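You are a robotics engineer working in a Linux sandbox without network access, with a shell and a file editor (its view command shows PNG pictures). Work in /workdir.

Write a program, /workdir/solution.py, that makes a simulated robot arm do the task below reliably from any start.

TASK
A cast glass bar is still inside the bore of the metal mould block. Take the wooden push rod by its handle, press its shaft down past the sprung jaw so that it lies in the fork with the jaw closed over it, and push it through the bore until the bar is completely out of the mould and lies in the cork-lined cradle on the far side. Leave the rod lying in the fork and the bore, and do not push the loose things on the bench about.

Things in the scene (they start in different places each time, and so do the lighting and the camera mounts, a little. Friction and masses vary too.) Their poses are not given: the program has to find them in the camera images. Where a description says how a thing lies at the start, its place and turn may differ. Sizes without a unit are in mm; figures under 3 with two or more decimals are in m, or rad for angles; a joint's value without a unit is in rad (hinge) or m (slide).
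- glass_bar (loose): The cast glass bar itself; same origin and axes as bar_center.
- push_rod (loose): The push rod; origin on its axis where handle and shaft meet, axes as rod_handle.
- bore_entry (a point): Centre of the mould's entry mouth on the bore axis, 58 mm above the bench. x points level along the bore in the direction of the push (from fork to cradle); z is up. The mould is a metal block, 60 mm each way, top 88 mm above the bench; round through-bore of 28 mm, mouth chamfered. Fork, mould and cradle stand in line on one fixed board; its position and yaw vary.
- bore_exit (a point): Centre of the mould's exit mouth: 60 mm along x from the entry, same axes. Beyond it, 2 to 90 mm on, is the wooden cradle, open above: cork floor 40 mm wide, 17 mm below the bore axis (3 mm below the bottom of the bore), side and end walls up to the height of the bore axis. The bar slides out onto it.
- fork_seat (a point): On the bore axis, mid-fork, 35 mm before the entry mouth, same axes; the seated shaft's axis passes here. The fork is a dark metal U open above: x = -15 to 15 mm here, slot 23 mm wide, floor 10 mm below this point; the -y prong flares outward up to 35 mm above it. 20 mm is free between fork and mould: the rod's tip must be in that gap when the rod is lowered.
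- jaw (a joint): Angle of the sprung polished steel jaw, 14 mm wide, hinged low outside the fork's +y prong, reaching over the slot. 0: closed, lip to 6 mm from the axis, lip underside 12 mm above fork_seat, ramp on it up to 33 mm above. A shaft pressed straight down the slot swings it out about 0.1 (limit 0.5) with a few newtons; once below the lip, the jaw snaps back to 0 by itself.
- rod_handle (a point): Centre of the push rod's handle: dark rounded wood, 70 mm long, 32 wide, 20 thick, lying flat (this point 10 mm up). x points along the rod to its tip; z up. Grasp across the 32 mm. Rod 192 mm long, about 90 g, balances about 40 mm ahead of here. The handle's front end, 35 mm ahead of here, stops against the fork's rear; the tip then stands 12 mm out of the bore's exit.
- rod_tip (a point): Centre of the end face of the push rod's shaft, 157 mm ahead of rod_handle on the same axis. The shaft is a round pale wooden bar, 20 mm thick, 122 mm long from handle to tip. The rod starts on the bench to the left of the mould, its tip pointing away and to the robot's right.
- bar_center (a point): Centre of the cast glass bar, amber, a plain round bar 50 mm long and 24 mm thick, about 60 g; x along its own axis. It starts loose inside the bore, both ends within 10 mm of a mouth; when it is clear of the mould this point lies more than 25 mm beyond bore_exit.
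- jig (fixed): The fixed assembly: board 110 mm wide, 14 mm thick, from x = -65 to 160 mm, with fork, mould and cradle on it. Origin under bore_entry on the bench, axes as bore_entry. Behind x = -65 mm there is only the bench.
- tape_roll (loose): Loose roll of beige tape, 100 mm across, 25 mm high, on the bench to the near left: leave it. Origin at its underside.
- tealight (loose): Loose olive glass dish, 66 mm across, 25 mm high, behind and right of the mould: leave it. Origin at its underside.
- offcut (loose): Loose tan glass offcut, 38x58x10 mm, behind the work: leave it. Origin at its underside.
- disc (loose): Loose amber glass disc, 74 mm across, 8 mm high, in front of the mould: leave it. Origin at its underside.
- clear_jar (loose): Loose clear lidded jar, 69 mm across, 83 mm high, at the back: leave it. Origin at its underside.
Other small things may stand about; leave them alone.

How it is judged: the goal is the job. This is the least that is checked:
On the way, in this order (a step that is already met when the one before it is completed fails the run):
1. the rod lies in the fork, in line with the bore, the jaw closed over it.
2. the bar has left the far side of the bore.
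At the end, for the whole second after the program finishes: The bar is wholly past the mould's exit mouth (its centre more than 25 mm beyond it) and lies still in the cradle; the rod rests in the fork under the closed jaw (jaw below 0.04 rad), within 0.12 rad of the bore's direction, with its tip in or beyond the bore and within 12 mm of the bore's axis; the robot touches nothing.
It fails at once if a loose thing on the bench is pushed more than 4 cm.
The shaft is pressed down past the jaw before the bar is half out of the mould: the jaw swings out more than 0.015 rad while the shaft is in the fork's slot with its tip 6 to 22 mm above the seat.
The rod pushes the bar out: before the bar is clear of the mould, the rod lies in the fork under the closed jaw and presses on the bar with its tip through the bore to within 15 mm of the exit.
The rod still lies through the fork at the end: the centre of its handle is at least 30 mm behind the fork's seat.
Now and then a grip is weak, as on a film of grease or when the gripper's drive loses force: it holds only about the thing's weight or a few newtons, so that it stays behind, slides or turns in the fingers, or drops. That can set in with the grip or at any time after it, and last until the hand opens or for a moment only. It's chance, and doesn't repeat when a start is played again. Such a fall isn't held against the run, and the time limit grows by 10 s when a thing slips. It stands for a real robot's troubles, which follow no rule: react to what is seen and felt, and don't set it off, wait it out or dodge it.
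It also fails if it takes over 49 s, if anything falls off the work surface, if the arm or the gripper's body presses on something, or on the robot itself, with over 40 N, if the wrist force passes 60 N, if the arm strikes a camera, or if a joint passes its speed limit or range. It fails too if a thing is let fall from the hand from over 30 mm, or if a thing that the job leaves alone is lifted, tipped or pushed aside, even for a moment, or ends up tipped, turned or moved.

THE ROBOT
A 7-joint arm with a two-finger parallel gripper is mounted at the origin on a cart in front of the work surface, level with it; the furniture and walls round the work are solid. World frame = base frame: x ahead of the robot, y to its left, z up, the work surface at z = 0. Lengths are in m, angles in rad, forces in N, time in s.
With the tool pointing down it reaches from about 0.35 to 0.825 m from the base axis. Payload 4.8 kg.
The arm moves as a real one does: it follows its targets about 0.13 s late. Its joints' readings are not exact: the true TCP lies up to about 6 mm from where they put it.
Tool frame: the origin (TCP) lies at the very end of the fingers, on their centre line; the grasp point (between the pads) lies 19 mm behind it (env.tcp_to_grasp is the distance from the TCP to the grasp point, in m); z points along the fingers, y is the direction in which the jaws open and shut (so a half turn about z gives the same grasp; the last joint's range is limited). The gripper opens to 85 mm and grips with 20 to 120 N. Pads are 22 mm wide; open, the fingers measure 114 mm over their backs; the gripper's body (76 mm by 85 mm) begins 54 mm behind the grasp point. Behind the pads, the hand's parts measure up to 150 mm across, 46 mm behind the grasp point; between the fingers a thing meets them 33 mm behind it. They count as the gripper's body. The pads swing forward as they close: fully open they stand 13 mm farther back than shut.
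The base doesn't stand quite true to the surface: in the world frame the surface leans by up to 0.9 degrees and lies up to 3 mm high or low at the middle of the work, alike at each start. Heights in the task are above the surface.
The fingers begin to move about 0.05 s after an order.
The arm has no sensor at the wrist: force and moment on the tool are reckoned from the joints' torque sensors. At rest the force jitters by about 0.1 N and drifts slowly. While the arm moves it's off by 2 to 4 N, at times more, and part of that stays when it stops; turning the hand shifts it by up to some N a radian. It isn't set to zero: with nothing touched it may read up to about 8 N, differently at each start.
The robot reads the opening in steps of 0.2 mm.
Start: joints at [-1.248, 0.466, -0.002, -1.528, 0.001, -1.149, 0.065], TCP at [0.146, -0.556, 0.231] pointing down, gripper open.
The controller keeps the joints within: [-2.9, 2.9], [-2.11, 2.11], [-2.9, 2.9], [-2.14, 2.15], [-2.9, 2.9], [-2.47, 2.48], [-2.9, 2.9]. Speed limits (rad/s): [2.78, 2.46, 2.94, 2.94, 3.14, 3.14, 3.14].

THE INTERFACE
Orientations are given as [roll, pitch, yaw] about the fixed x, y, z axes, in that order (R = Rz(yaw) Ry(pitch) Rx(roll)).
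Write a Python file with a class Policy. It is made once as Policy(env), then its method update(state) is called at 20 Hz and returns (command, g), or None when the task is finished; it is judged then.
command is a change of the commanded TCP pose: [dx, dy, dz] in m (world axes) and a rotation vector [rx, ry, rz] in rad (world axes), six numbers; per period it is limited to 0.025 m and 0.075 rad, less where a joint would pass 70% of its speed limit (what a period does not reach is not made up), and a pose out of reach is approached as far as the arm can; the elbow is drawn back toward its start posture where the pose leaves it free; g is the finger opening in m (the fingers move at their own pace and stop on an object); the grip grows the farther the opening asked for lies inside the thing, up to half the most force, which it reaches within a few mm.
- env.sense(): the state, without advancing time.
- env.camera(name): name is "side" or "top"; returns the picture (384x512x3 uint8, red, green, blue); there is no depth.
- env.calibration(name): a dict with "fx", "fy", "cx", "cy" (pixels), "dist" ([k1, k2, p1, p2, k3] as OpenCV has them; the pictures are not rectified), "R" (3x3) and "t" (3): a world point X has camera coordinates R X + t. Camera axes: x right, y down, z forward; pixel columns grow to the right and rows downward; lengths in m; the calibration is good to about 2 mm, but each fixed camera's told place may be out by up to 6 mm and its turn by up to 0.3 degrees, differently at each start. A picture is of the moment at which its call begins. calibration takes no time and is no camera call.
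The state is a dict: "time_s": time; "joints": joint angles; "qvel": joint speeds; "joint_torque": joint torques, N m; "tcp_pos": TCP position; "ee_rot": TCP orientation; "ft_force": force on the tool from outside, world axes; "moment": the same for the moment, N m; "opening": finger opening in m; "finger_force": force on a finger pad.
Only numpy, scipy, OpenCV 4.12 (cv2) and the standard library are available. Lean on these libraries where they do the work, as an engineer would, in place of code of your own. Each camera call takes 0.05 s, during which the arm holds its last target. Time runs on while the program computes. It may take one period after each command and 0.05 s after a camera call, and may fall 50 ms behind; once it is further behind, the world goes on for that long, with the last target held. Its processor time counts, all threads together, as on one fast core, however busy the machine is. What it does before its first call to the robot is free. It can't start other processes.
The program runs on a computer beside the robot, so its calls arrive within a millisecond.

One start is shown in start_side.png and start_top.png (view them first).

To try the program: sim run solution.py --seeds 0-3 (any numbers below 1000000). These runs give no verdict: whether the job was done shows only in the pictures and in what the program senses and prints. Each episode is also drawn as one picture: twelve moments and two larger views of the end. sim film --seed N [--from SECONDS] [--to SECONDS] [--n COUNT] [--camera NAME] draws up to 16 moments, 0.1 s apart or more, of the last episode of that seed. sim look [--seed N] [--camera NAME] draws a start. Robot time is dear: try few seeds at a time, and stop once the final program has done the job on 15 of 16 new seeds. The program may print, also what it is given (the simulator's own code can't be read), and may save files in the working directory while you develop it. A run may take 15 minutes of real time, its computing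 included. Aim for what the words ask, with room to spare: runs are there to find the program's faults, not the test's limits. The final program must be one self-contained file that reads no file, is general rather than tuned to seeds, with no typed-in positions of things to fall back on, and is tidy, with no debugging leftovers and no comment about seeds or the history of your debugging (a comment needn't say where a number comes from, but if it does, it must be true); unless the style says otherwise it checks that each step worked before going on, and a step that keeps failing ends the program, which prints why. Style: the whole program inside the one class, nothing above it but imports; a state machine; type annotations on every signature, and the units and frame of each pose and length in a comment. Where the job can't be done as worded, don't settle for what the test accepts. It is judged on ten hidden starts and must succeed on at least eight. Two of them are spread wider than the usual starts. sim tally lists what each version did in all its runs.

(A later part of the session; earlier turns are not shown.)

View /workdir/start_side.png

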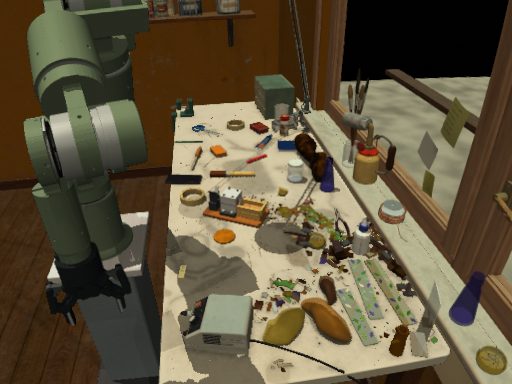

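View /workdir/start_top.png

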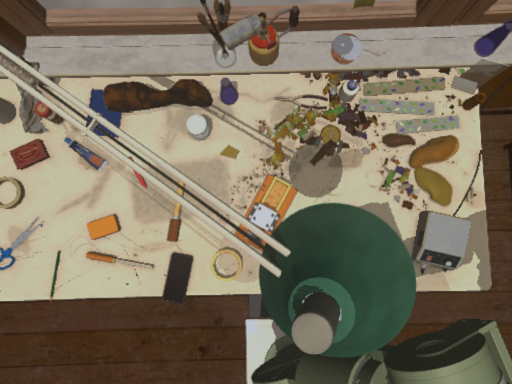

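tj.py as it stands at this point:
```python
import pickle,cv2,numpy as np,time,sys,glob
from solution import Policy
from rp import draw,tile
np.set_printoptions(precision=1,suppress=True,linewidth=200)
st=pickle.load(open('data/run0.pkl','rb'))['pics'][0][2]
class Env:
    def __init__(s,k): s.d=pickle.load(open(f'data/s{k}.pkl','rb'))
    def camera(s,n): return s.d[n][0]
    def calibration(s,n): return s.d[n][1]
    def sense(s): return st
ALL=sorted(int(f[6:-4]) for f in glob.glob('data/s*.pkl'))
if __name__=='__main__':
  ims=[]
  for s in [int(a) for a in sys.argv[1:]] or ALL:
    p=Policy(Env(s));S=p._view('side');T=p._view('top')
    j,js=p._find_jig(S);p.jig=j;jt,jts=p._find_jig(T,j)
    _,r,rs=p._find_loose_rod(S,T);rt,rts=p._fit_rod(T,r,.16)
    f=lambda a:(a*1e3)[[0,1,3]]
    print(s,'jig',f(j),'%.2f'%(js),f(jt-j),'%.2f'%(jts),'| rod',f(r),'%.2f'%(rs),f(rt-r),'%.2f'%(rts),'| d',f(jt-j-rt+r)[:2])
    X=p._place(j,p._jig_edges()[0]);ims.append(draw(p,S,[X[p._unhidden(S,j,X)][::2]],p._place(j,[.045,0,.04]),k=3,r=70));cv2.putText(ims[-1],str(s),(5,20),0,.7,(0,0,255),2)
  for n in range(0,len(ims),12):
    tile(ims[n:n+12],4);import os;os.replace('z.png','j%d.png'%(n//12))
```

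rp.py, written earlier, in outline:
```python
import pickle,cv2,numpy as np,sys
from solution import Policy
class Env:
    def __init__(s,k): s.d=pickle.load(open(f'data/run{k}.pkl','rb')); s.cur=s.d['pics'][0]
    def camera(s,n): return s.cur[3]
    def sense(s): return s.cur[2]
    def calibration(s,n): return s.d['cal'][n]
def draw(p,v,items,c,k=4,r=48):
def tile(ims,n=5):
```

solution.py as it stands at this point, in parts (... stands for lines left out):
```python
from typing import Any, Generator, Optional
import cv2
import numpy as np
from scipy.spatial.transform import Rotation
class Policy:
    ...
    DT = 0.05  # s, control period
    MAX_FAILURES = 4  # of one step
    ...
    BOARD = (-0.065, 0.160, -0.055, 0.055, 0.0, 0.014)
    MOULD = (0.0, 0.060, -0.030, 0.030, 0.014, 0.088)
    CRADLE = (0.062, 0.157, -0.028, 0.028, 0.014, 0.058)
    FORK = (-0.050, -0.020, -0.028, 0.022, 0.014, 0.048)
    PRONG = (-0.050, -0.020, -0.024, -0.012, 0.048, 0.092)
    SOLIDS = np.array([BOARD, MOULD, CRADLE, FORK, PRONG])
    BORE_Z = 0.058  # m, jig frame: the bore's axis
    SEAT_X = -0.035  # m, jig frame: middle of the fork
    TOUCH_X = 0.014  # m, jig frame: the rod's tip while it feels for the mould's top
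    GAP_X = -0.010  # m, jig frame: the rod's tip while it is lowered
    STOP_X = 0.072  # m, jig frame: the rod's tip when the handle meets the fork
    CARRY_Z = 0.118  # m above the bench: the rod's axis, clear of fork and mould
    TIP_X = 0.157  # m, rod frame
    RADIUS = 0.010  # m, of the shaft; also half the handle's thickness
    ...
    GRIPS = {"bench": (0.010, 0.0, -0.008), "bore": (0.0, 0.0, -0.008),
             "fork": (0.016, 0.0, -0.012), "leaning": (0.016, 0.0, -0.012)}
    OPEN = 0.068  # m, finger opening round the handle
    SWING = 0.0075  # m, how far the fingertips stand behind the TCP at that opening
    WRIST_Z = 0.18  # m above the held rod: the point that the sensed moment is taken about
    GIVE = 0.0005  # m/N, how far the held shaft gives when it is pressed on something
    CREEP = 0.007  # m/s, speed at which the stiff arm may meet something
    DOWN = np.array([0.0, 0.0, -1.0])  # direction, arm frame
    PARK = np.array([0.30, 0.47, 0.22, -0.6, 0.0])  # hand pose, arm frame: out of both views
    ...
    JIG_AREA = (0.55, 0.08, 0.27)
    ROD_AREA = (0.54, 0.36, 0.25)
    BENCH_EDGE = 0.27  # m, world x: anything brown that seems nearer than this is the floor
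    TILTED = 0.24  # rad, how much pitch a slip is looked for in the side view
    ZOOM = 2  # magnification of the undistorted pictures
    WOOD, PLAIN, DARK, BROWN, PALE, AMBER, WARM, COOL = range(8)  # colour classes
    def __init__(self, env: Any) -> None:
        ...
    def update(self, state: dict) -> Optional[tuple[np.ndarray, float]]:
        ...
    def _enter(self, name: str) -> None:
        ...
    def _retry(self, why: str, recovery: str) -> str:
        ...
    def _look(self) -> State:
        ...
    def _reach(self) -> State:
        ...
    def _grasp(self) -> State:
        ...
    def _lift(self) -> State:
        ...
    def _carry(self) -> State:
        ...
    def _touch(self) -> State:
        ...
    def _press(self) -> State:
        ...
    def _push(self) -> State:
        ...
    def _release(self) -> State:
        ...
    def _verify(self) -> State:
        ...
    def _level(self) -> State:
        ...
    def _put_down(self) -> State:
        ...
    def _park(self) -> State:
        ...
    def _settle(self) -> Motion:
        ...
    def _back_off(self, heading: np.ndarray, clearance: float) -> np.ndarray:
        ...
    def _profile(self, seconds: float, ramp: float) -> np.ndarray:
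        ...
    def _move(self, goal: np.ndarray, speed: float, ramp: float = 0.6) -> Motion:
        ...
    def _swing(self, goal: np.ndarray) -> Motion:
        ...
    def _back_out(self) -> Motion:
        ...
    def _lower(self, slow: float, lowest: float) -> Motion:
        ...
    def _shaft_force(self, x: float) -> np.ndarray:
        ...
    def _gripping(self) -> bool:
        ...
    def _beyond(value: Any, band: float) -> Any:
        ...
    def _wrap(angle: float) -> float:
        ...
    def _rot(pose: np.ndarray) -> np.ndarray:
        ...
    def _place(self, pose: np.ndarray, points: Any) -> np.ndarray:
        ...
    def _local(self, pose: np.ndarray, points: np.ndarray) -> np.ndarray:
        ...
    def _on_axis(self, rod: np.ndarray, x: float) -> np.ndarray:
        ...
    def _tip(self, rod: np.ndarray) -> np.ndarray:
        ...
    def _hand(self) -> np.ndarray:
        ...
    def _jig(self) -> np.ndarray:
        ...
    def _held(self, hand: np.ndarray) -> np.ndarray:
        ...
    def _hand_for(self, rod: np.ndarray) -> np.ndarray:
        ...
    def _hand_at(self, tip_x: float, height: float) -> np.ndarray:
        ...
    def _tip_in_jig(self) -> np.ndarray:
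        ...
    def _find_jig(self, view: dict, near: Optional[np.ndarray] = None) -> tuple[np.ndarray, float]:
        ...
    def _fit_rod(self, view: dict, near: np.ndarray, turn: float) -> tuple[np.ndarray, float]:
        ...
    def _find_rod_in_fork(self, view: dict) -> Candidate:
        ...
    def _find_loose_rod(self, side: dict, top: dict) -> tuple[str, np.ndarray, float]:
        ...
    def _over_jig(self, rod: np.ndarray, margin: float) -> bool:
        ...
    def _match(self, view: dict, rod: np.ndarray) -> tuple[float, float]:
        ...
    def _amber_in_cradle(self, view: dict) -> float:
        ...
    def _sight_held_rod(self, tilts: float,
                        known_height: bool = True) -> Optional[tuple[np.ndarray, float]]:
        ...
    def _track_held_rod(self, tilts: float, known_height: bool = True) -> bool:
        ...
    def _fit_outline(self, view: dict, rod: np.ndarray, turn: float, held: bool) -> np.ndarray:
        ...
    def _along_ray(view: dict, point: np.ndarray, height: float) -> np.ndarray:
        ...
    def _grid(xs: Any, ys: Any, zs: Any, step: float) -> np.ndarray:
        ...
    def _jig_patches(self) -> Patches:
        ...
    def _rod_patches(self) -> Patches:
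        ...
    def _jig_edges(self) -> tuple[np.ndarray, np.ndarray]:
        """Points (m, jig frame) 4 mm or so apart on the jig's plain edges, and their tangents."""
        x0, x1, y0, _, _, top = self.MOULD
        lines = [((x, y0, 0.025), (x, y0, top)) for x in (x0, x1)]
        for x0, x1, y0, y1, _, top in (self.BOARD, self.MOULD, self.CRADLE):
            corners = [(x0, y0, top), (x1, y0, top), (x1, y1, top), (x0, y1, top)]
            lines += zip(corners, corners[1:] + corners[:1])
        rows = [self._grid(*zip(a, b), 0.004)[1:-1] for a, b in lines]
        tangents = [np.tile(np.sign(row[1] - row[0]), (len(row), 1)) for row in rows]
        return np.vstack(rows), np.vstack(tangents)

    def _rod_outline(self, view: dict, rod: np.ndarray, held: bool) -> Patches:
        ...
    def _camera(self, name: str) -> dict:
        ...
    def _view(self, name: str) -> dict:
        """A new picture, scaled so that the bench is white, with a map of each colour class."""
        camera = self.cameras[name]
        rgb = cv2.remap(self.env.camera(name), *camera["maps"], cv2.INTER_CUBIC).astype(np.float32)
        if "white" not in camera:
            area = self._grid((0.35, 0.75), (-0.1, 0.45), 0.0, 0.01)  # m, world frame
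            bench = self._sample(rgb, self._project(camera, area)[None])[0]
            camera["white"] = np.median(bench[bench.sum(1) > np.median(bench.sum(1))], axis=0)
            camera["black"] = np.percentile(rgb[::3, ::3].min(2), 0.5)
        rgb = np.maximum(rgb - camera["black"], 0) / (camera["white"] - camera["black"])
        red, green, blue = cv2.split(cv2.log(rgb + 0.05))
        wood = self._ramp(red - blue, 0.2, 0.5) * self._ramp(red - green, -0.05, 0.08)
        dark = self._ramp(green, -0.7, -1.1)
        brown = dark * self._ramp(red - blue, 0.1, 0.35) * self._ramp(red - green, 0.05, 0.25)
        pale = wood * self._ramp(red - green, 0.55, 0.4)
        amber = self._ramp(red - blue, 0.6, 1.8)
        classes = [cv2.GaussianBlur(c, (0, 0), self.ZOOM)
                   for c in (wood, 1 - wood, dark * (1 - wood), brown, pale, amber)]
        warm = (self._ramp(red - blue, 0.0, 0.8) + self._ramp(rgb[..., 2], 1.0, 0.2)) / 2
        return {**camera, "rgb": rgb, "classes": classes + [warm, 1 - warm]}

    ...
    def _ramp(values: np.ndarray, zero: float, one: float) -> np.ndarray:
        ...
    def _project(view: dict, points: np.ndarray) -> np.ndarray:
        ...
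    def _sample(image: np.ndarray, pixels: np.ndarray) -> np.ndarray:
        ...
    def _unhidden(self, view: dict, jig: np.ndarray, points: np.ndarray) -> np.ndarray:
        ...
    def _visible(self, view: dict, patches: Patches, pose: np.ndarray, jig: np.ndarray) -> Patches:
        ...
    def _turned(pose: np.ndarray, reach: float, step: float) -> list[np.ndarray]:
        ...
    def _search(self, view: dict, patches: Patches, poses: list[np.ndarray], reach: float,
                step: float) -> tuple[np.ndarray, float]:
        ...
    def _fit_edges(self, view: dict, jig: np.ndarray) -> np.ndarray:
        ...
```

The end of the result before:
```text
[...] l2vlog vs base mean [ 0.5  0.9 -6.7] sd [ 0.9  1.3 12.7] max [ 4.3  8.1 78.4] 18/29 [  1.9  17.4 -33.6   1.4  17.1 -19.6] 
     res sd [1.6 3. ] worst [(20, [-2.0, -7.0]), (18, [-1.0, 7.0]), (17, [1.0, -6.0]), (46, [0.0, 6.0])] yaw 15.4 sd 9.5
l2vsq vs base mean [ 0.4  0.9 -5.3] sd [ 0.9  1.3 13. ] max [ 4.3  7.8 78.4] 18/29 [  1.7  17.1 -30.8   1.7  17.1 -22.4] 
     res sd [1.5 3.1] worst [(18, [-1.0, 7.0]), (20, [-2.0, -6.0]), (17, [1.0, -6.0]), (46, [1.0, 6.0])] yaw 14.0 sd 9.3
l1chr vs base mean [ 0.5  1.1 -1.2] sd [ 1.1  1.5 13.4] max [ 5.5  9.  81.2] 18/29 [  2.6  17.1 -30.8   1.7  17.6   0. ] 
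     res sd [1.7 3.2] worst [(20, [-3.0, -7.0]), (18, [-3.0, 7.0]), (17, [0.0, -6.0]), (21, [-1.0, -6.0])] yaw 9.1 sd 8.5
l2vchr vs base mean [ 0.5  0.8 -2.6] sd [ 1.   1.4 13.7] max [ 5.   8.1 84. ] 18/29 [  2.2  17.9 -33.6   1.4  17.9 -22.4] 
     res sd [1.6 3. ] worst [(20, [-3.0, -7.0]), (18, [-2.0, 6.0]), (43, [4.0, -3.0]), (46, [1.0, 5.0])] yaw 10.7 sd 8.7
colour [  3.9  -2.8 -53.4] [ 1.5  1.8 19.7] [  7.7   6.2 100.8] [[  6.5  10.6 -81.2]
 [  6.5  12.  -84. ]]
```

```bash
cd /workdir && python3 - <<'P'
s=open('solution.py').read()
a='''        for x0, x1, y0, y1, _, top in (self.BOARD, self.MOULD, self.CRADLE):
            corners = [(x0, y0, top), (x1, y0, top), (x1, y1, top), (x0, y1, top)]
'''
b='''        rims = [(*box[:4], box[5]) for box in (self.BOARD, self.MOULD, self.CRADLE)]
        for x0, x1, y0, y1, z in rims + [self.BOARD[:5]]:  # the three tops and the board's foot
            corners = [(x0, y0, z), (x1, y0, z), (x1, y1, z), (x0, y1, z)]
'''
assert a in s
open('solution.py','w').write(s.replace(a,b))
P
python3 tj.py 18 29 20 23 25 38 40 45 46 10 11 49 | cut -c1-70
python3 - <<'P'
import pickle,numpy as np,glob
for f in sorted(glob.glob('/workdir/data/run*.pkl')):
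    L=pickle.load(open(f,'rb'))['log'];o=[];last=None
    for l in L:
        if l[0]!=last and l[0] in('CARRY','TOUCH','PRESS'): o.append('%s %.3f'%(l[0],l[2][4]))
        last=l[0]
    print(f[14:],o)
P
```

View /workdir/j0.png

```text
18 jig [  493.2    23.6 -1060.6] 0.94 [ 2.4  2.  13.6] 0.81 | rod [ 53
29 jig [ 435.4  111.9 -952.2] 0.92 [-4.3  0.6 17.2] 0.88 | rod [ 486.7
20 jig [ 462.7   81.2 -794.2] 0.96 [-4.3  2.  11. ] 0.83 | rod [ 510.2
23 jig [  542.6    22.4 -1044. ] 0.92 [ 4.3  1.7 16.8] 0.94 | rod [ 40
25 jig [ 475.6   87.1 -891.2] 0.92 [-7.5 -6.8 16.8] 0.89 | rod [ 434.4
38 jig [ 500.9  147.  -735.8] 0.94 [-3.9  1.7 13.8] 0.84 | rod [  516.
40 jig [  479.    124.8 -1071.6] 0.93 [-17.4 -10.8  22.4] 0.83 | rod [
45 jig [ 530.3  174.7 -619. ] 0.91 [ 12.1 -11.1   8.6] 0.86 | rod [ 50
46 jig [ 585.6   82.8 -733. ] 0.93 [  1.1 -10.8   8.2] 0.88 | rod [  5
10 jig [  576.6    77.1 -1022.2] 0.85 [ 0.6 -2.8  9.2] 0.86 | rod [  5
11 jig [  441.6    -0.9 -1094. ] 0.95 [-24.2  26.2   5.8] 0.59 | rod [
49 jig [ 563.7  157.3 -752.4] 0.92 [-5.5 -0.8 19.4] 0.84 | rod [ 464.1
run0.pkl ['CARRY 0.000', 'TOUCH 0.000', 'PRESS 0.006']
run1.pkl ['CARRY 0.000', 'TOUCH 0.000', 'PRESS 0.000']
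run10.pkl ['CARRY 0.000', 'TOUCH 0.000', 'PRESS 0.005']
run11.pkl ['CARRY 0.000', 'TOUCH 0.000', 'PRESS 0.000']
run12.pkl ['CARRY 0.000', 'CARRY 0.000', 'TOUCH 0.000', 'PRESS 0.000', 'CARRY 0.000', 'TOUCH 0.000', 'PRESS 0.000']
run13.pkl ['CARRY 0.000', 'TOUCH 0.000', 'PRESS 0.000', 'PRESS 0.000']
run14.pkl ['CARRY 0.000', 'CARRY 0.000', 'TOUCH 0.000', 'PRESS 0.000']
run15.pkl ['CARRY 0.000', 'TOUCH 0.000', 'PRESS 0.000', 'CARRY 0.000', 'TOUCH 0.000', 'PRESS 0.000']
run16.pkl ['CARRY 0.000', 'TOUCH 0.000', 'CARRY 0.000', 'TOUCH 0.000', 'PRESS 0.000']
run17.pkl ['CARRY 0.000', 'TOUCH 0.000', 'PRESS 0.006']
run18.pkl ['CARRY 0.000', 'TOUCH -0.108', 'PRESS -0.107', 'CARRY 0.000', 'TOUCH -0.086', 'PRESS -0.086']
run2.pkl ['CARRY 0.000', 'TOUCH 0.000', 'PRESS -0.003']
run3.pkl ['PRESS -0.078']
run4.pkl ['CARRY 0.000', 'CARRY 0.000', 'TOUCH 0.000', 'CARRY 0.000', 'TOUCH 0.000', 'PRESS 0.000']
run5.pkl ['CARRY 0.000', 'TOUCH 0.000', 'PRESS 0.001']
run7.pkl ['CARRY 0.000', 'TOUCH 0.000', 'PRESS 0.009']
run8.pkl ['CARRY 0.000', 'TOUCH 0.000', 'PRESS 0.000']
run9.pkl ['CARRY 0.000', 'TOUCH 0.000', 'PRESS 0.045']
```

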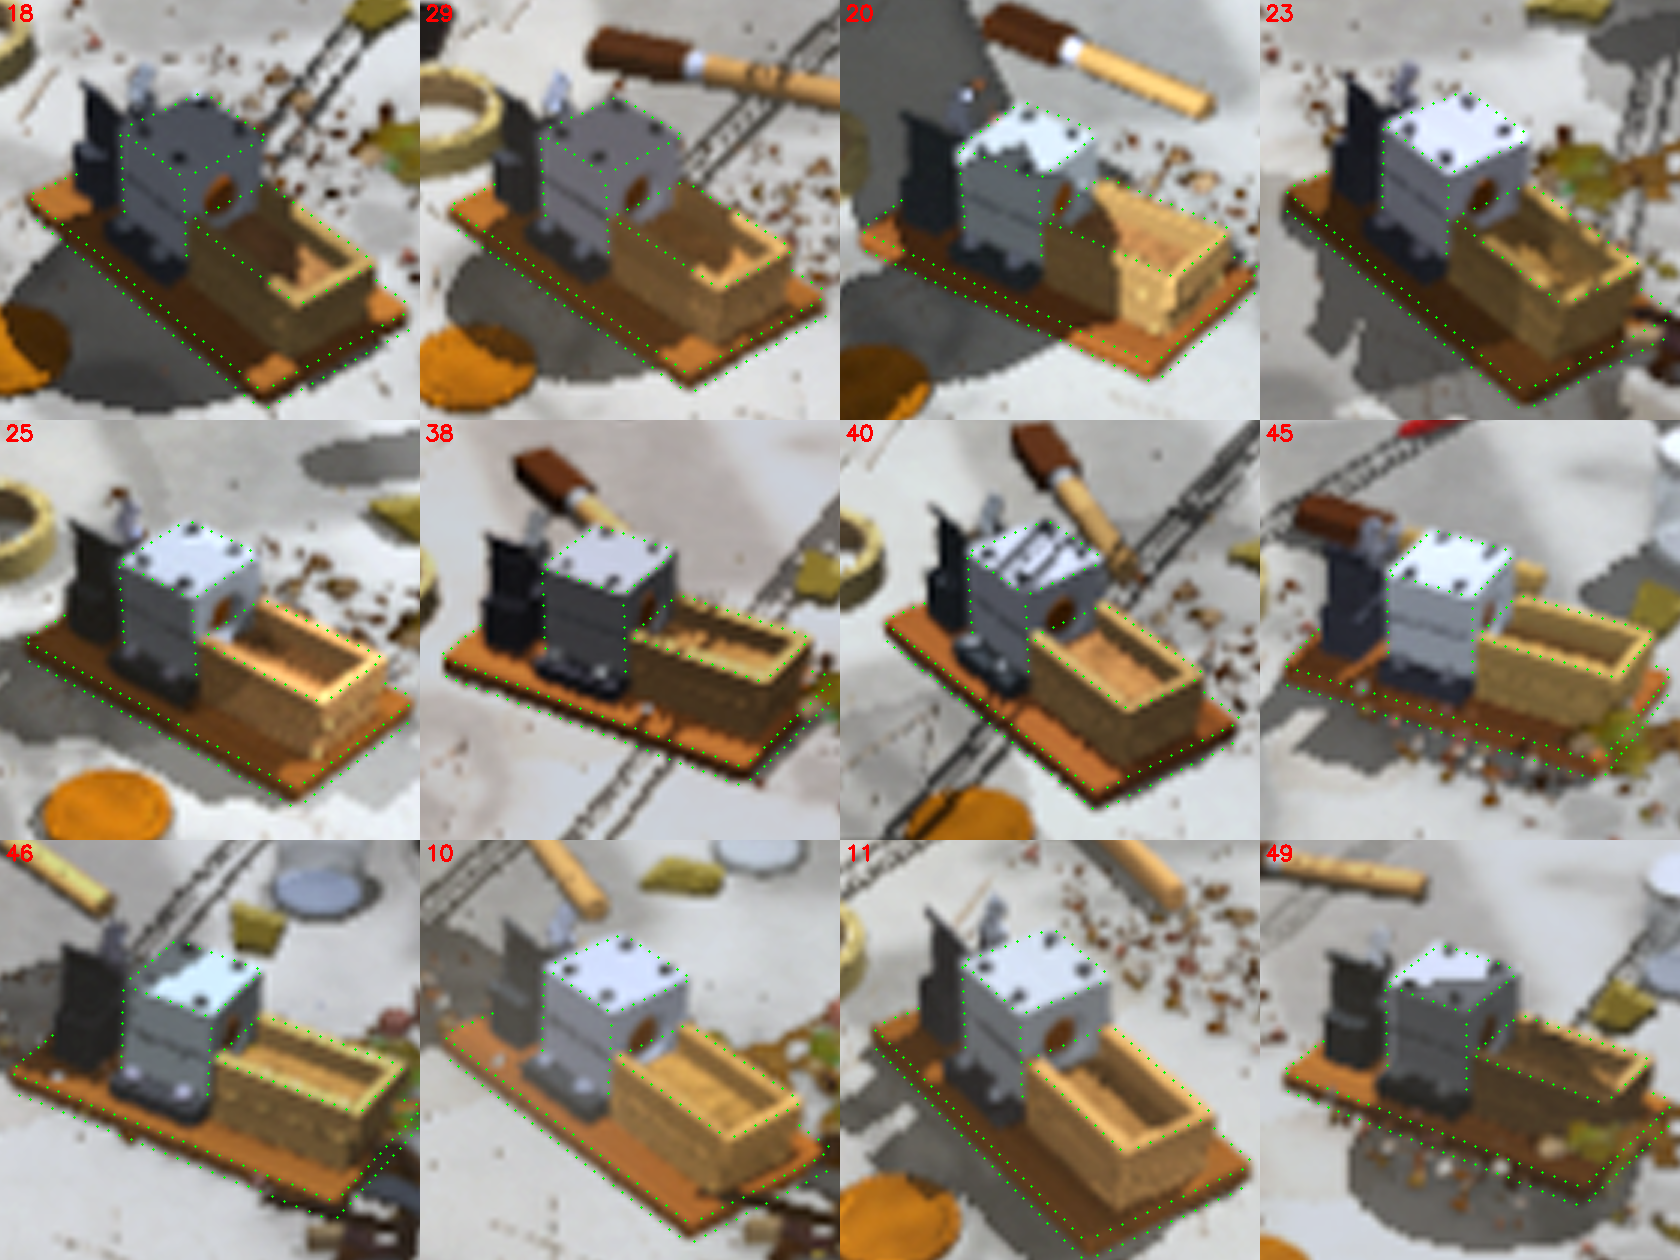

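```bash
cd /workdir && cat > th.py <<'P'
from rp import *
import glob,inspect,textwrap,solution
src=textwrap.dedent(inspect.getsource(Policy._view))
old='warm = (self._ramp(red - blue, 0.0, 0.8) + self._ramp(rgb[..., 2], 1.0, 0.2)) / 2'
VS={'base':old,'chroma':'warm = self._ramp(red - blue, 0.0, 0.8)','c.75':'warm = .75*self._ramp(red - blue, 0.0, 0.8) + .25*self._ramp(rgb[..., 2], 1.0, 0.2)','c1.0':'warm = self._ramp(red - blue, 0.0, 1.1)','c.6':'warm = self._ramp(red - blue, 0.1, 0.7)'}
def mk(line):
    g=dict(vars(solution));exec(src.replace(old,line),g)
    return type('V',(Policy,),{'_view':g['_view']})
ks=sys.argv[1:] or sorted(int(f[8:-4]) for f in glob.glob('data/run*.pkl'))
out={k:[] for k in VS}
for k in ks:
    e=Env(k)
    if not any(x[1]=='CARRY' for x in e.d['pics']): continue
    ps={}
    for n,l in VS.items():
        e.cur=e.d['pics'][0];ps[n]=mk(l)(e);ps[n].jig=ps[n]._find_jig(ps[n]._view('side'))[0]
    for pic in e.d['pics']:
        if pic[1] not in('LIFT','CARRY','TOUCH') : continue
        e.cur=pic;row='%2s %-5s %4.1f'%(k,pic[1],pic[2]['time_s'])
        for n,p in ps.items():
            p.shift=pic[4].copy();p.sensed=pic[2];ex=p._held(p._hand())-np.r_[p.shift,0,0];v=p._view('side')
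            r=p._fit_outline(v,ex,.24,True);r0=p._fit_outline(v,ex,0,True)
            sc=lambda r:p._search(v,p._visible(v,p._rod_outline(v,r,True),r,p.jig),[r],0,1)[1]
            o=p._sight_held_rod(0.);o=o[0][:2]*1e3 if o else [np.nan]*2
            row+=' | %4.0f %.2f %4.0f (%4.1f %4.1f)'%((r[4]-ex[4])*1e3,sc(r0),(sc(r)-sc(r0))*1e3,*o);out[n].append([(r[4]-ex[4])*1e3,*o])
        print(row)
for n,o in out.items(): o=np.array(o);print(n,np.nanmedian(o,0),np.nanpercentile(abs(o),[50,80,90],axis=0).T.ravel())
P
python3 th.py
```

```text
 0 LIFT  10.3 |   58 0.70    2 (10.6 -0.9) |   28 0.72   -1 ( 9.8 -0.7) |   34 0.71    0 (10.0 -0.7) |   28 0.66   -1 ( 9.1 -0.8) |   22 0.73    0 ( 6.7 -0.3)
 0 CARRY 11.7 |   34 0.69    1 (10.8 -4.0) |   10 0.73   -0 (10.2 -3.3) |   40 0.71   -0 (10.5 -3.8) |    4 0.67   -1 (10.0 -3.6) |    0 0.75    0 ( 9.5 -3.3)
 0 TOUCH 15.2 |   64 0.69    1 (15.3 -6.7) |   22 0.72   -0 (14.0 -5.8) |   22 0.70    0 (14.5 -6.1) |   22 0.66   -0 (14.0 -5.8) |   18 0.74   -0 (12.7 -5.2)
 1 LIFT  10.1 |   28 0.74    4 ( 3.8 -6.8) |   28 0.77    4 ( 2.7 -5.9) |   28 0.75    4 ( 3.1 -6.0) |   28 0.70    4 ( 1.7 -5.2) |   28 0.79    7 ( 3.2 -5.6)
 1 CARRY 11.8 |   22 0.73    4 ( 4.1 -4.2) |   34 0.78    6 ( 3.8 -3.7) |   34 0.75    5 ( 3.8 -3.7) |   40 0.71    5 ( 2.7 -3.4) |   28 0.82    8 ( 3.3 -3.8)
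 1 TOUCH 15.1 |   28 0.74    4 ( 4.3 -5.5) |   28 0.78    4 ( 3.6 -4.9) |   22 0.76    4 ( 3.7 -5.1) |   22 0.71    3 ( 2.4 -5.2) |   28 0.82    6 ( 3.7 -5.1)
 2 LIFT  10.5 |   28 0.69    2 (11.6  1.5) |   10 0.72    0 ( 9.6  2.0) |   22 0.71    1 (10.1  1.8) |   10 0.66   -0 ( 8.7  2.1) |   22 0.74    2 (10.0  2.2)
 2 CARRY 12.5 |   28 0.72    5 (15.6 -5.1) |   28 0.77    6 (14.5 -4.5) |   28 0.75    6 (15.0 -4.8) |   28 0.70    4 (14.3 -4.4) |   34 0.80    8 (14.8 -4.7)
 2 TOUCH 15.6 |   28 0.72    4 (12.1 -0.8) |   34 0.77    7 (11.2 -0.3) |   28 0.75    6 (11.7 -0.6) |   34 0.70    5 (11.2 -0.3) |   34 0.81    8 (11.0 -0.5)
 4 LIFT  10.1 |   -6 0.70    0 ( 1.3 -5.2) |   -6 0.74    1 (-0.2 -3.5) |   -6 0.72    1 ( 1.0 -4.0) |  -18 0.67    1 (-0.4 -3.0) |   -6 0.77    1 (-0.5 -3.7)
 4 LIFT  21.5 |   12 0.70    0 (-2.5  5.5) |   12 0.75    1 (-2.8  6.6) |   12 0.72    1 (-3.0  6.3) |   12 0.68    1 (-2.8  6.6) |   12 0.80    2 (-2.6  6.2)
 4 CARRY 22.7 |   24 0.69    2 (-0.2 -5.0) |   18 0.76    1 (-0.9 -4.2) |   18 0.73    1 (-0.7 -4.4) |   18 0.69    1 (-0.9 -4.2) |   12 0.81    1 (-0.8 -4.8)
 4 LIFT  40.5 |    0 0.70    0 ( 0.2 -1.1) |   12 0.73    0 (-0.0  0.7) |   12 0.71    1 ( 0.3 -0.5) |   12 0.66    0 (-0.3  1.2) |   12 0.77    2 (-0.5  0.4)
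 4 CARRY 41.9 |    6 0.71    0 ( 2.6 -2.2) |   12 0.77    0 ( 1.6 -0.9) |    6 0.74    0 ( 2.3 -1.8) |   12 0.70   -0 ( 1.6 -0.9) |   12 0.82    1 ( 2.3 -1.8)
 4 TOUCH 45.3 |    6 0.70   -0 ( 3.0 -3.1) |    6 0.78    0 ( 2.2 -2.2) |    6 0.74   -0 ( 2.4 -2.4) |    6 0.70    0 ( 2.2 -2.2) |    6 0.83   -0 ( 1.8 -2.6)
 5 LIFT  11.4 |   -6 0.70    0 ( 5.9 -0.4) |  -22 0.71    3 ( 3.1  1.6) |  -12 0.70    1 ( 4.4  0.4) |  -28 0.65    2 ( 1.8  1.9) |  -34 0.72    8 ( 2.4  2.2)
 5 CARRY 13.3 |    0 0.70    0 ( 8.9 -5.8) |   -6 0.76    1 ( 8.0 -5.1) |   -6 0.73    0 ( 8.4 -5.4) |    0 0.69    0 ( 7.0 -5.1) |   -6 0.81    1 ( 7.8 -5.3)
 5 TOUCH 16.9 |   18 0.68    2 (14.3 -8.1) |    6 0.75    0 (13.0 -7.4) |   12 0.72    1 (13.6 -7.5) |   12 0.69   -0 (12.4 -7.7) |    0 0.81    0 (12.8 -7.6)
 7 LIFT  10.7 |  -18 0.68    1 ( 5.3 -4.5) |  -40 0.68    1 ( 3.7 -2.0) |  -30 0.68    1 ( 4.4 -3.3) |  -40 0.63    1 ( 3.7 -2.0) |   -4 0.70   -0 ( 3.4 -1.5)
 7 CARRY 12.8 |   58 0.70   14 ( 7.9 -5.2) |   46 0.72   18 ( 7.2 -4.3) |   52 0.71   16 ( 7.2 -4.7) |   46 0.66   13 ( 6.4 -3.8) |   46 0.75   22 ( 7.2 -4.3)
 7 TOUCH 16.4 |   98 0.67   19 (11.4 -6.9) |   28 0.70    5 (10.4 -5.8) |   98 0.68   12 (11.1 -6.3) |  104 0.64   10 ( 9.3 -5.8) |   28 0.73    7 (10.6 -6.0)
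 8 LIFT  10.1 |   22 0.72    3 ( 6.6 -7.1) |   34 0.74    3 ( 5.8 -6.4) |   22 0.73    3 ( 6.2 -6.7) |   34 0.67    1 ( 5.4 -6.4) |   34 0.76    5 ( 5.8 -6.4)
 8 CARRY 11.6 |    0 0.73    0 ( 3.8 -4.7) |  -12 0.76    1 ( 4.1 -4.1) |   -6 0.74    0 ( 3.9 -4.3) |  -12 0.69    1 ( 4.1 -4.1) |   -6 0.80    1 ( 3.7 -4.0)
 8 TOUCH 15.0 |  -12 0.73    1 ( 5.5 -8.0) |  -12 0.76    1 ( 5.9 -7.1) |  -18 0.75    2 ( 5.8 -7.4) |  -12 0.69    1 ( 5.9 -7.1) |   -6 0.80    1 ( 5.9 -7.1)
 9 LIFT  10.1 |   34 0.69    3 ( 7.8 -3.6) |   40 0.72    7 ( 8.4 -3.0) |   34 0.70    5 ( 8.0 -3.0) |   34 0.65    3 ( 7.6 -3.4) |   40 0.74   12 ( 7.4 -3.7)
 9 CARRY 11.9 |   52 0.72   14 (10.0 -5.8) |   52 0.76   16 (10.1 -5.4) |   58 0.74   14 (10.0 -5.8) |   52 0.69   12 ( 9.7 -5.3) |   58 0.80   22 (10.7 -5.7)
 9 TOUCH 16.0 |  -28 0.74    5 ( 8.9  1.6) |  -34 0.77    6 ( 7.7  3.2) |  -34 0.75    6 ( 8.5  2.1) |  -28 0.70    4 ( 6.5  3.3) |  -34 0.81   11 ( 8.2  2.6)
10 LIFT  10.7 |   46 0.69    3 ( 6.6 -0.8) |   28 0.78    2 ( 5.9 -1.2) |   40 0.73    2 ( 6.0 -0.9) |   28 0.70    2 ( 5.9 -1.2) |   22 0.84    4 ( 5.8 -1.5)
10 CARRY 12.3 |   28 0.67    3 ( 9.2 -2.6) |   34 0.74    3 ( 9.4 -2.4) |   28 0.71    3 ( 9.4 -2.4) |   34 0.68    2 ( 9.4 -2.4) |   22 0.79    4 ( 8.3 -2.4)
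10 TOUCH 15.9 |   64 0.65    5 (13.3 -6.6) |   46 0.73    4 (13.3 -6.2) |   58 0.69    4 (13.4 -6.3) |   46 0.67    3 (13.3 -6.2) |   46 0.78    9 (13.3 -6.2)
11 LIFT   9.7 |   -6 0.70    0 ( 6.3 -3.6) |   12 0.77   -0 ( 5.0 -3.1) |    6 0.73   -0 ( 6.1 -3.5) |   12 0.69   -0 ( 5.0 -3.1) |    0 0.82    0 ( 2.6 -2.8)
11 CARRY 11.4 |  -12 0.76    1 ( 8.0 -3.3) |   -6 0.80    1 ( 6.6 -2.9) |    0 0.78    0 ( 7.3 -3.3) |   -6 0.72    0 ( 6.6 -2.9) |   -6 0.85    1 ( 5.3 -2.9)
11 TOUCH 14.7 |  -18 0.76    3 ( 9.1 -3.8) |  -12 0.80    2 ( 7.7 -3.2) |  -12 0.78    3 ( 8.3 -3.4) |  -12 0.72    2 ( 7.7 -3.2) |   -6 0.85    0 ( 6.7 -3.3)
12 LIFT  10.3 |    6 0.69    0 ( 0.5 -4.5) |  -18 0.71    1 (-1.1 -2.4) |  -12 0.69    0 (-0.7 -3.2) |  -24 0.65    2 (-1.3 -2.8) |  -30 0.74    5 (-1.8 -2.4)
12 LIFT  24.3 |   -6 0.68    0 (-0.1  0.3) |  -28 0.71    5 (-1.4  2.9) |  -18 0.69    2 (-0.5  1.0) |  -34 0.65    6 (-2.0  2.8) |  -34 0.73    7 (-2.0  2.8)
12 CARRY 26.0 |  -12 0.72    0 ( 2.7 -0.3) |   -6 0.76    0 ( 1.9  0.3) |   -6 0.74    0 ( 2.7 -0.1) |   -6 0.69    0 ( 1.9  0.3) |  -34 0.80    7 (-0.1  0.4)
12 TOUCH 29.4 |  -18 0.72    1 ( 1.7 -1.0) |  -24 0.75    4 (-0.0 -0.7) |  -24 0.74    3 ( 0.6 -0.7) |  -12 0.69    1 (-0.7 -0.6) |  -24 0.79    8 (-0.7 -0.6)
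12 LIFT  42.4 |  -12 0.75    1 (-14.6  4.2) |  -22 0.73    4 (-15.8  4.6) |  -24 0.74    1 (-15.2  4.3) |  -18 0.67    2 (-17.1  5.3) |  -34 0.75    8 (-17.5  5.5)
12 CARRY 43.6 |  -18 0.72    3 (-14.0  4.9) |  -34 0.76    7 (-15.0  5.5) |  -22 0.74    4 (-14.0  4.9) |  -34 0.69    7 (-16.3  5.5) |  -40 0.80   13 (-16.6  5.5)
12 TOUCH 47.0 |  -28 0.71    6 (-12.2  2.3) |  -30 0.75    5 (-13.9  3.2) |  -22 0.73    6 (-13.5  3.0) |  -30 0.69    3 (-14.5  2.9) |  -30 0.79    9 (-14.5  2.9)
13 LIFT  11.2 |    0 0.70    0 ( 1.3  3.9) |  -18 0.73    2 (-0.3  5.3) |  -12 0.71    1 ( 0.6  3.8) |  -24 0.67    3 (-1.2  6.1) |  -12 0.76    1 (-0.1  4.4)
13 CARRY 12.6 |    6 0.72   -0 ( 3.7 -2.2) |    6 0.78   -0 ( 2.1 -1.9) |   12 0.75   -0 ( 3.0 -2.1) |   12 0.71   -0 ( 1.4 -2.1) |    6 0.82   -0 ( 1.7 -1.9)
13 TOUCH 16.0 |    0 0.71    0 ( 7.6 -4.2) |    6 0.79   -0 ( 5.2 -4.1) |   -6 0.75   -0 ( 5.8 -4.1) |    0 0.71    0 ( 4.7 -3.7) |    0 0.84    0 ( 5.2 -4.1)
14 LIFT   9.9 |   46 0.68    4 ( 5.7 -3.9) |   22 0.78    4 ( 4.3 -3.8) |   52 0.73    2 ( 5.0 -3.9) |   28 0.71    4 ( 3.1 -3.6) |   28 0.82    6 ( 3.1 -3.6)
14 LIFT  22.2 |   16 0.68    3 ( 2.3 -0.6) |   28 0.79    5 ( 1.0 -0.6) |   22 0.73    3 ( 1.4 -0.4) |   28 0.72    2 (-0.0 -0.7) |   22 0.83    5 (-0.0 -0.7)
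14 CARRY 23.6 |   12 0.67    0 ( 3.5  0.1) |    6 0.80    0 ( 2.4  0.1) |    6 0.74   -0 ( 2.4  0.1) |   18 0.73    1 ( 0.3  0.5) |    6 0.85    1 ( 2.6  0.1)
14 TOUCH 27.0 |    0 0.69    0 ( 4.8 -1.6) |   -6 0.79    1 ( 3.5 -1.9) |   -6 0.74   -0 ( 4.0 -1.8) |   -6 0.73    1 ( 2.2 -1.8) |    6 0.85    0 ( 1.4 -1.9)
15 LIFT  10.2 |   46 0.69   13 (-0.8 -2.6) |   40 0.72   12 (-2.4  0.4) |   46 0.71   12 (-2.4 -1.2) |   34 0.66    8 (-3.5  0.1) |   52 0.74   16 (-2.7  0.3)
15 CARRY 12.0 |   -6 0.69   -0 ( 4.9 -4.9) |    0 0.73    0 ( 4.3 -4.6) |    0 0.71    0 ( 4.9 -4.9) |   18 0.67   -0 ( 2.6 -4.7) |  -36 0.76    6 ( 4.3 -4.6)
15 TOUCH 15.8 |    0 0.71    0 ( 5.7 -2.7) |   -6 0.72    0 ( 4.5 -2.4) |    0 0.72    0 ( 5.3 -2.9) |   12 0.67    1 ( 1.8 -2.0) |  -12 0.75    1 ( 2.6 -3.0)
15 LIFT  32.1 |   52 0.70   10 (-0.4  2.6) |   46 0.73   13 (-1.6  4.6) |   46 0.71   11 (-1.1  3.9) |   46 0.67   10 (-2.1  5.4) |   58 0.74   17 (-2.6  5.8)
15 CARRY 33.9 |  -18 0.70    3 ( 2.9 -2.9) |  -22 0.74    5 ( 1.4 -2.3) |  -22 0.72    4 ( 2.4 -2.9) |  -24 0.68    1 ( 0.4 -2.2) |  -28 0.77    8 ( 0.4 -2.2)
15 TOUCH 37.3 |    0 0.72    0 ( 2.3 -1.2) |   12 0.74    0 (-0.1 -0.6) |   12 0.73    0 ( 1.6 -1.2) |   10 0.68    1 (-0.7 -0.6) |    6 0.77   -0 (-0.3 -1.2)
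16 LIFT  10.0 |   22 0.71    3 (-1.1 -6.4) |   22 0.75    3 (-1.6 -4.7) |   28 0.73    3 (-1.4 -5.3) |   22 0.68    2 (-2.5 -4.5) |   22 0.77    4 (-2.5 -4.5)
16 CARRY 11.7 |    6 0.75    0 ( 2.8 -3.4) |  -12 0.79    1 ( 1.6 -2.5) |    0 0.77    0 ( 2.3 -3.0) |    0 0.72    0 ( 0.9 -2.5) |   -6 0.82    1 ( 2.0 -3.1)
16 LIFT  28.6 |  -22 0.75    5 (-16.0  6.6) |  -10 0.78    1 (-17.7  7.7) |  -28 0.76    4 (-17.0  7.2) |  -12 0.70    0 (-18.3  7.9) |  -12 0.81    2 (-18.1  7.7)
16 CARRY 29.7 |  -18 0.76    1 (-14.1  7.1) |  -22 0.79    3 (-16.3  8.1) |  -18 0.77    3 (-15.0  7.4) |  -18 0.71    3 (-16.3  8.1) |  -24 0.83    3 (-16.3  7.7)
16 TOUCH 33.2 |  -52 0.73   15 (-14.7  4.6) |  -40 0.77   11 (-15.8  5.1) |  -40 0.75   12 (-15.6  5.0) |  -40 0.70    7 (-16.2  5.5) |  -34 0.81   11 (-15.5  4.9)
17 LIFT  10.7 |  -18 0.71    1 ( 3.2 -5.1) |  -24 0.72    3 ( 2.0 -4.5) |  -18 0.72    2 ( 2.7 -5.0) |  -28 0.66    5 ( 2.1 -6.1) |  -28 0.74    9 ( 2.4 -5.6)
17 CARRY 13.0 |    6 0.74    0 ( 2.7 -0.4) |   -6 0.79    1 ( 1.7  0.4) |    0 0.77    0 ( 2.2 -0.0) |  -18 0.72    1 ( 0.6  0.3) |   -6 0.83    1 ( 1.7  0.4)
17 TOUCH 16.6 |  -22 0.74    5 ( 6.2 -6.9) |  -22 0.78    6 ( 5.2 -6.2) |  -22 0.76    6 ( 5.7 -6.5) |  -30 0.71    4 ( 3.8 -6.1) |  -28 0.81   10 ( 3.8 -6.1)
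18 LIFT  11.0 |   40 0.67    8 ( 2.6 -1.5) |   52 0.69    5 ( 3.5  0.4) |   64 0.68    5 ( 2.4 -0.7) |   52 0.64    3 ( 3.5  0.4) |   56 0.70    4 ( 1.1  0.0)
18 CARRY 13.2 |  108 0.67   32 ( 8.9 -6.2) |  120 0.71   22 ( 8.9 -6.2) |  108 0.69   27 ( 8.9 -6.2) |  116 0.66   16 ( 8.9 -6.2) |  116 0.74   20 ( 6.7 -5.6)
18 TOUCH 16.9 |   98 0.67   24 (17.4 -15.0) |  126 0.71   32 (14.8 -14.1) |  110 0.69   28 (16.1 -14.6) |  126 0.65   22 (13.9 -14.2) |  114 0.73   32 (16.0 -14.2)
18 LIFT  33.4 |   22 0.68    2 ( 1.4  0.2) |   46 0.68    3 ( 1.2  2.4) |   28 0.68    3 ( 1.2  0.4) |   46 0.64    2 ( 0.5  1.4) |   56 0.70    5 ( 0.1  4.1)
18 CARRY 35.6 |   92 0.68   14 ( 6.4 -5.0) |   92 0.73    8 ( 6.4 -5.0) |   92 0.70   10 ( 6.4 -5.0) |   92 0.67    4 ( 5.7 -5.0) |   98 0.75    8 ( 5.7 -4.6)
18 TOUCH 39.1 |   76 0.68   15 (14.1 -10.7) |  104 0.72   21 (10.0 -9.9) |   86 0.70   18 (11.3 -10.3) |  104 0.66   14 ( 9.9 -10.1) |  104 0.75   26 ( 9.3 -9.8)
base [ 6.     4.303 -3.259] [18.    46.    60.4    5.701 11.564 14.215  3.974  6.149  6.916]
chroma [10.     3.584 -2.375] [22.    38.8   46.     4.5   10.189 14.179  3.53   5.749  6.451]
c.75 [12.     3.863 -2.987] [22.    40.    58.     5.294 11.005 14.218  3.837  5.942  6.608]
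c1.0 [12.     2.398 -2.361] [24.    38.8   48.4    3.754  9.819 14.075  3.443  5.832  6.448]
c.6 [ 6.     2.598 -2.579] [24.    35.6   56.     3.738 10.519 14.603  3.672  5.612  6.268]
```

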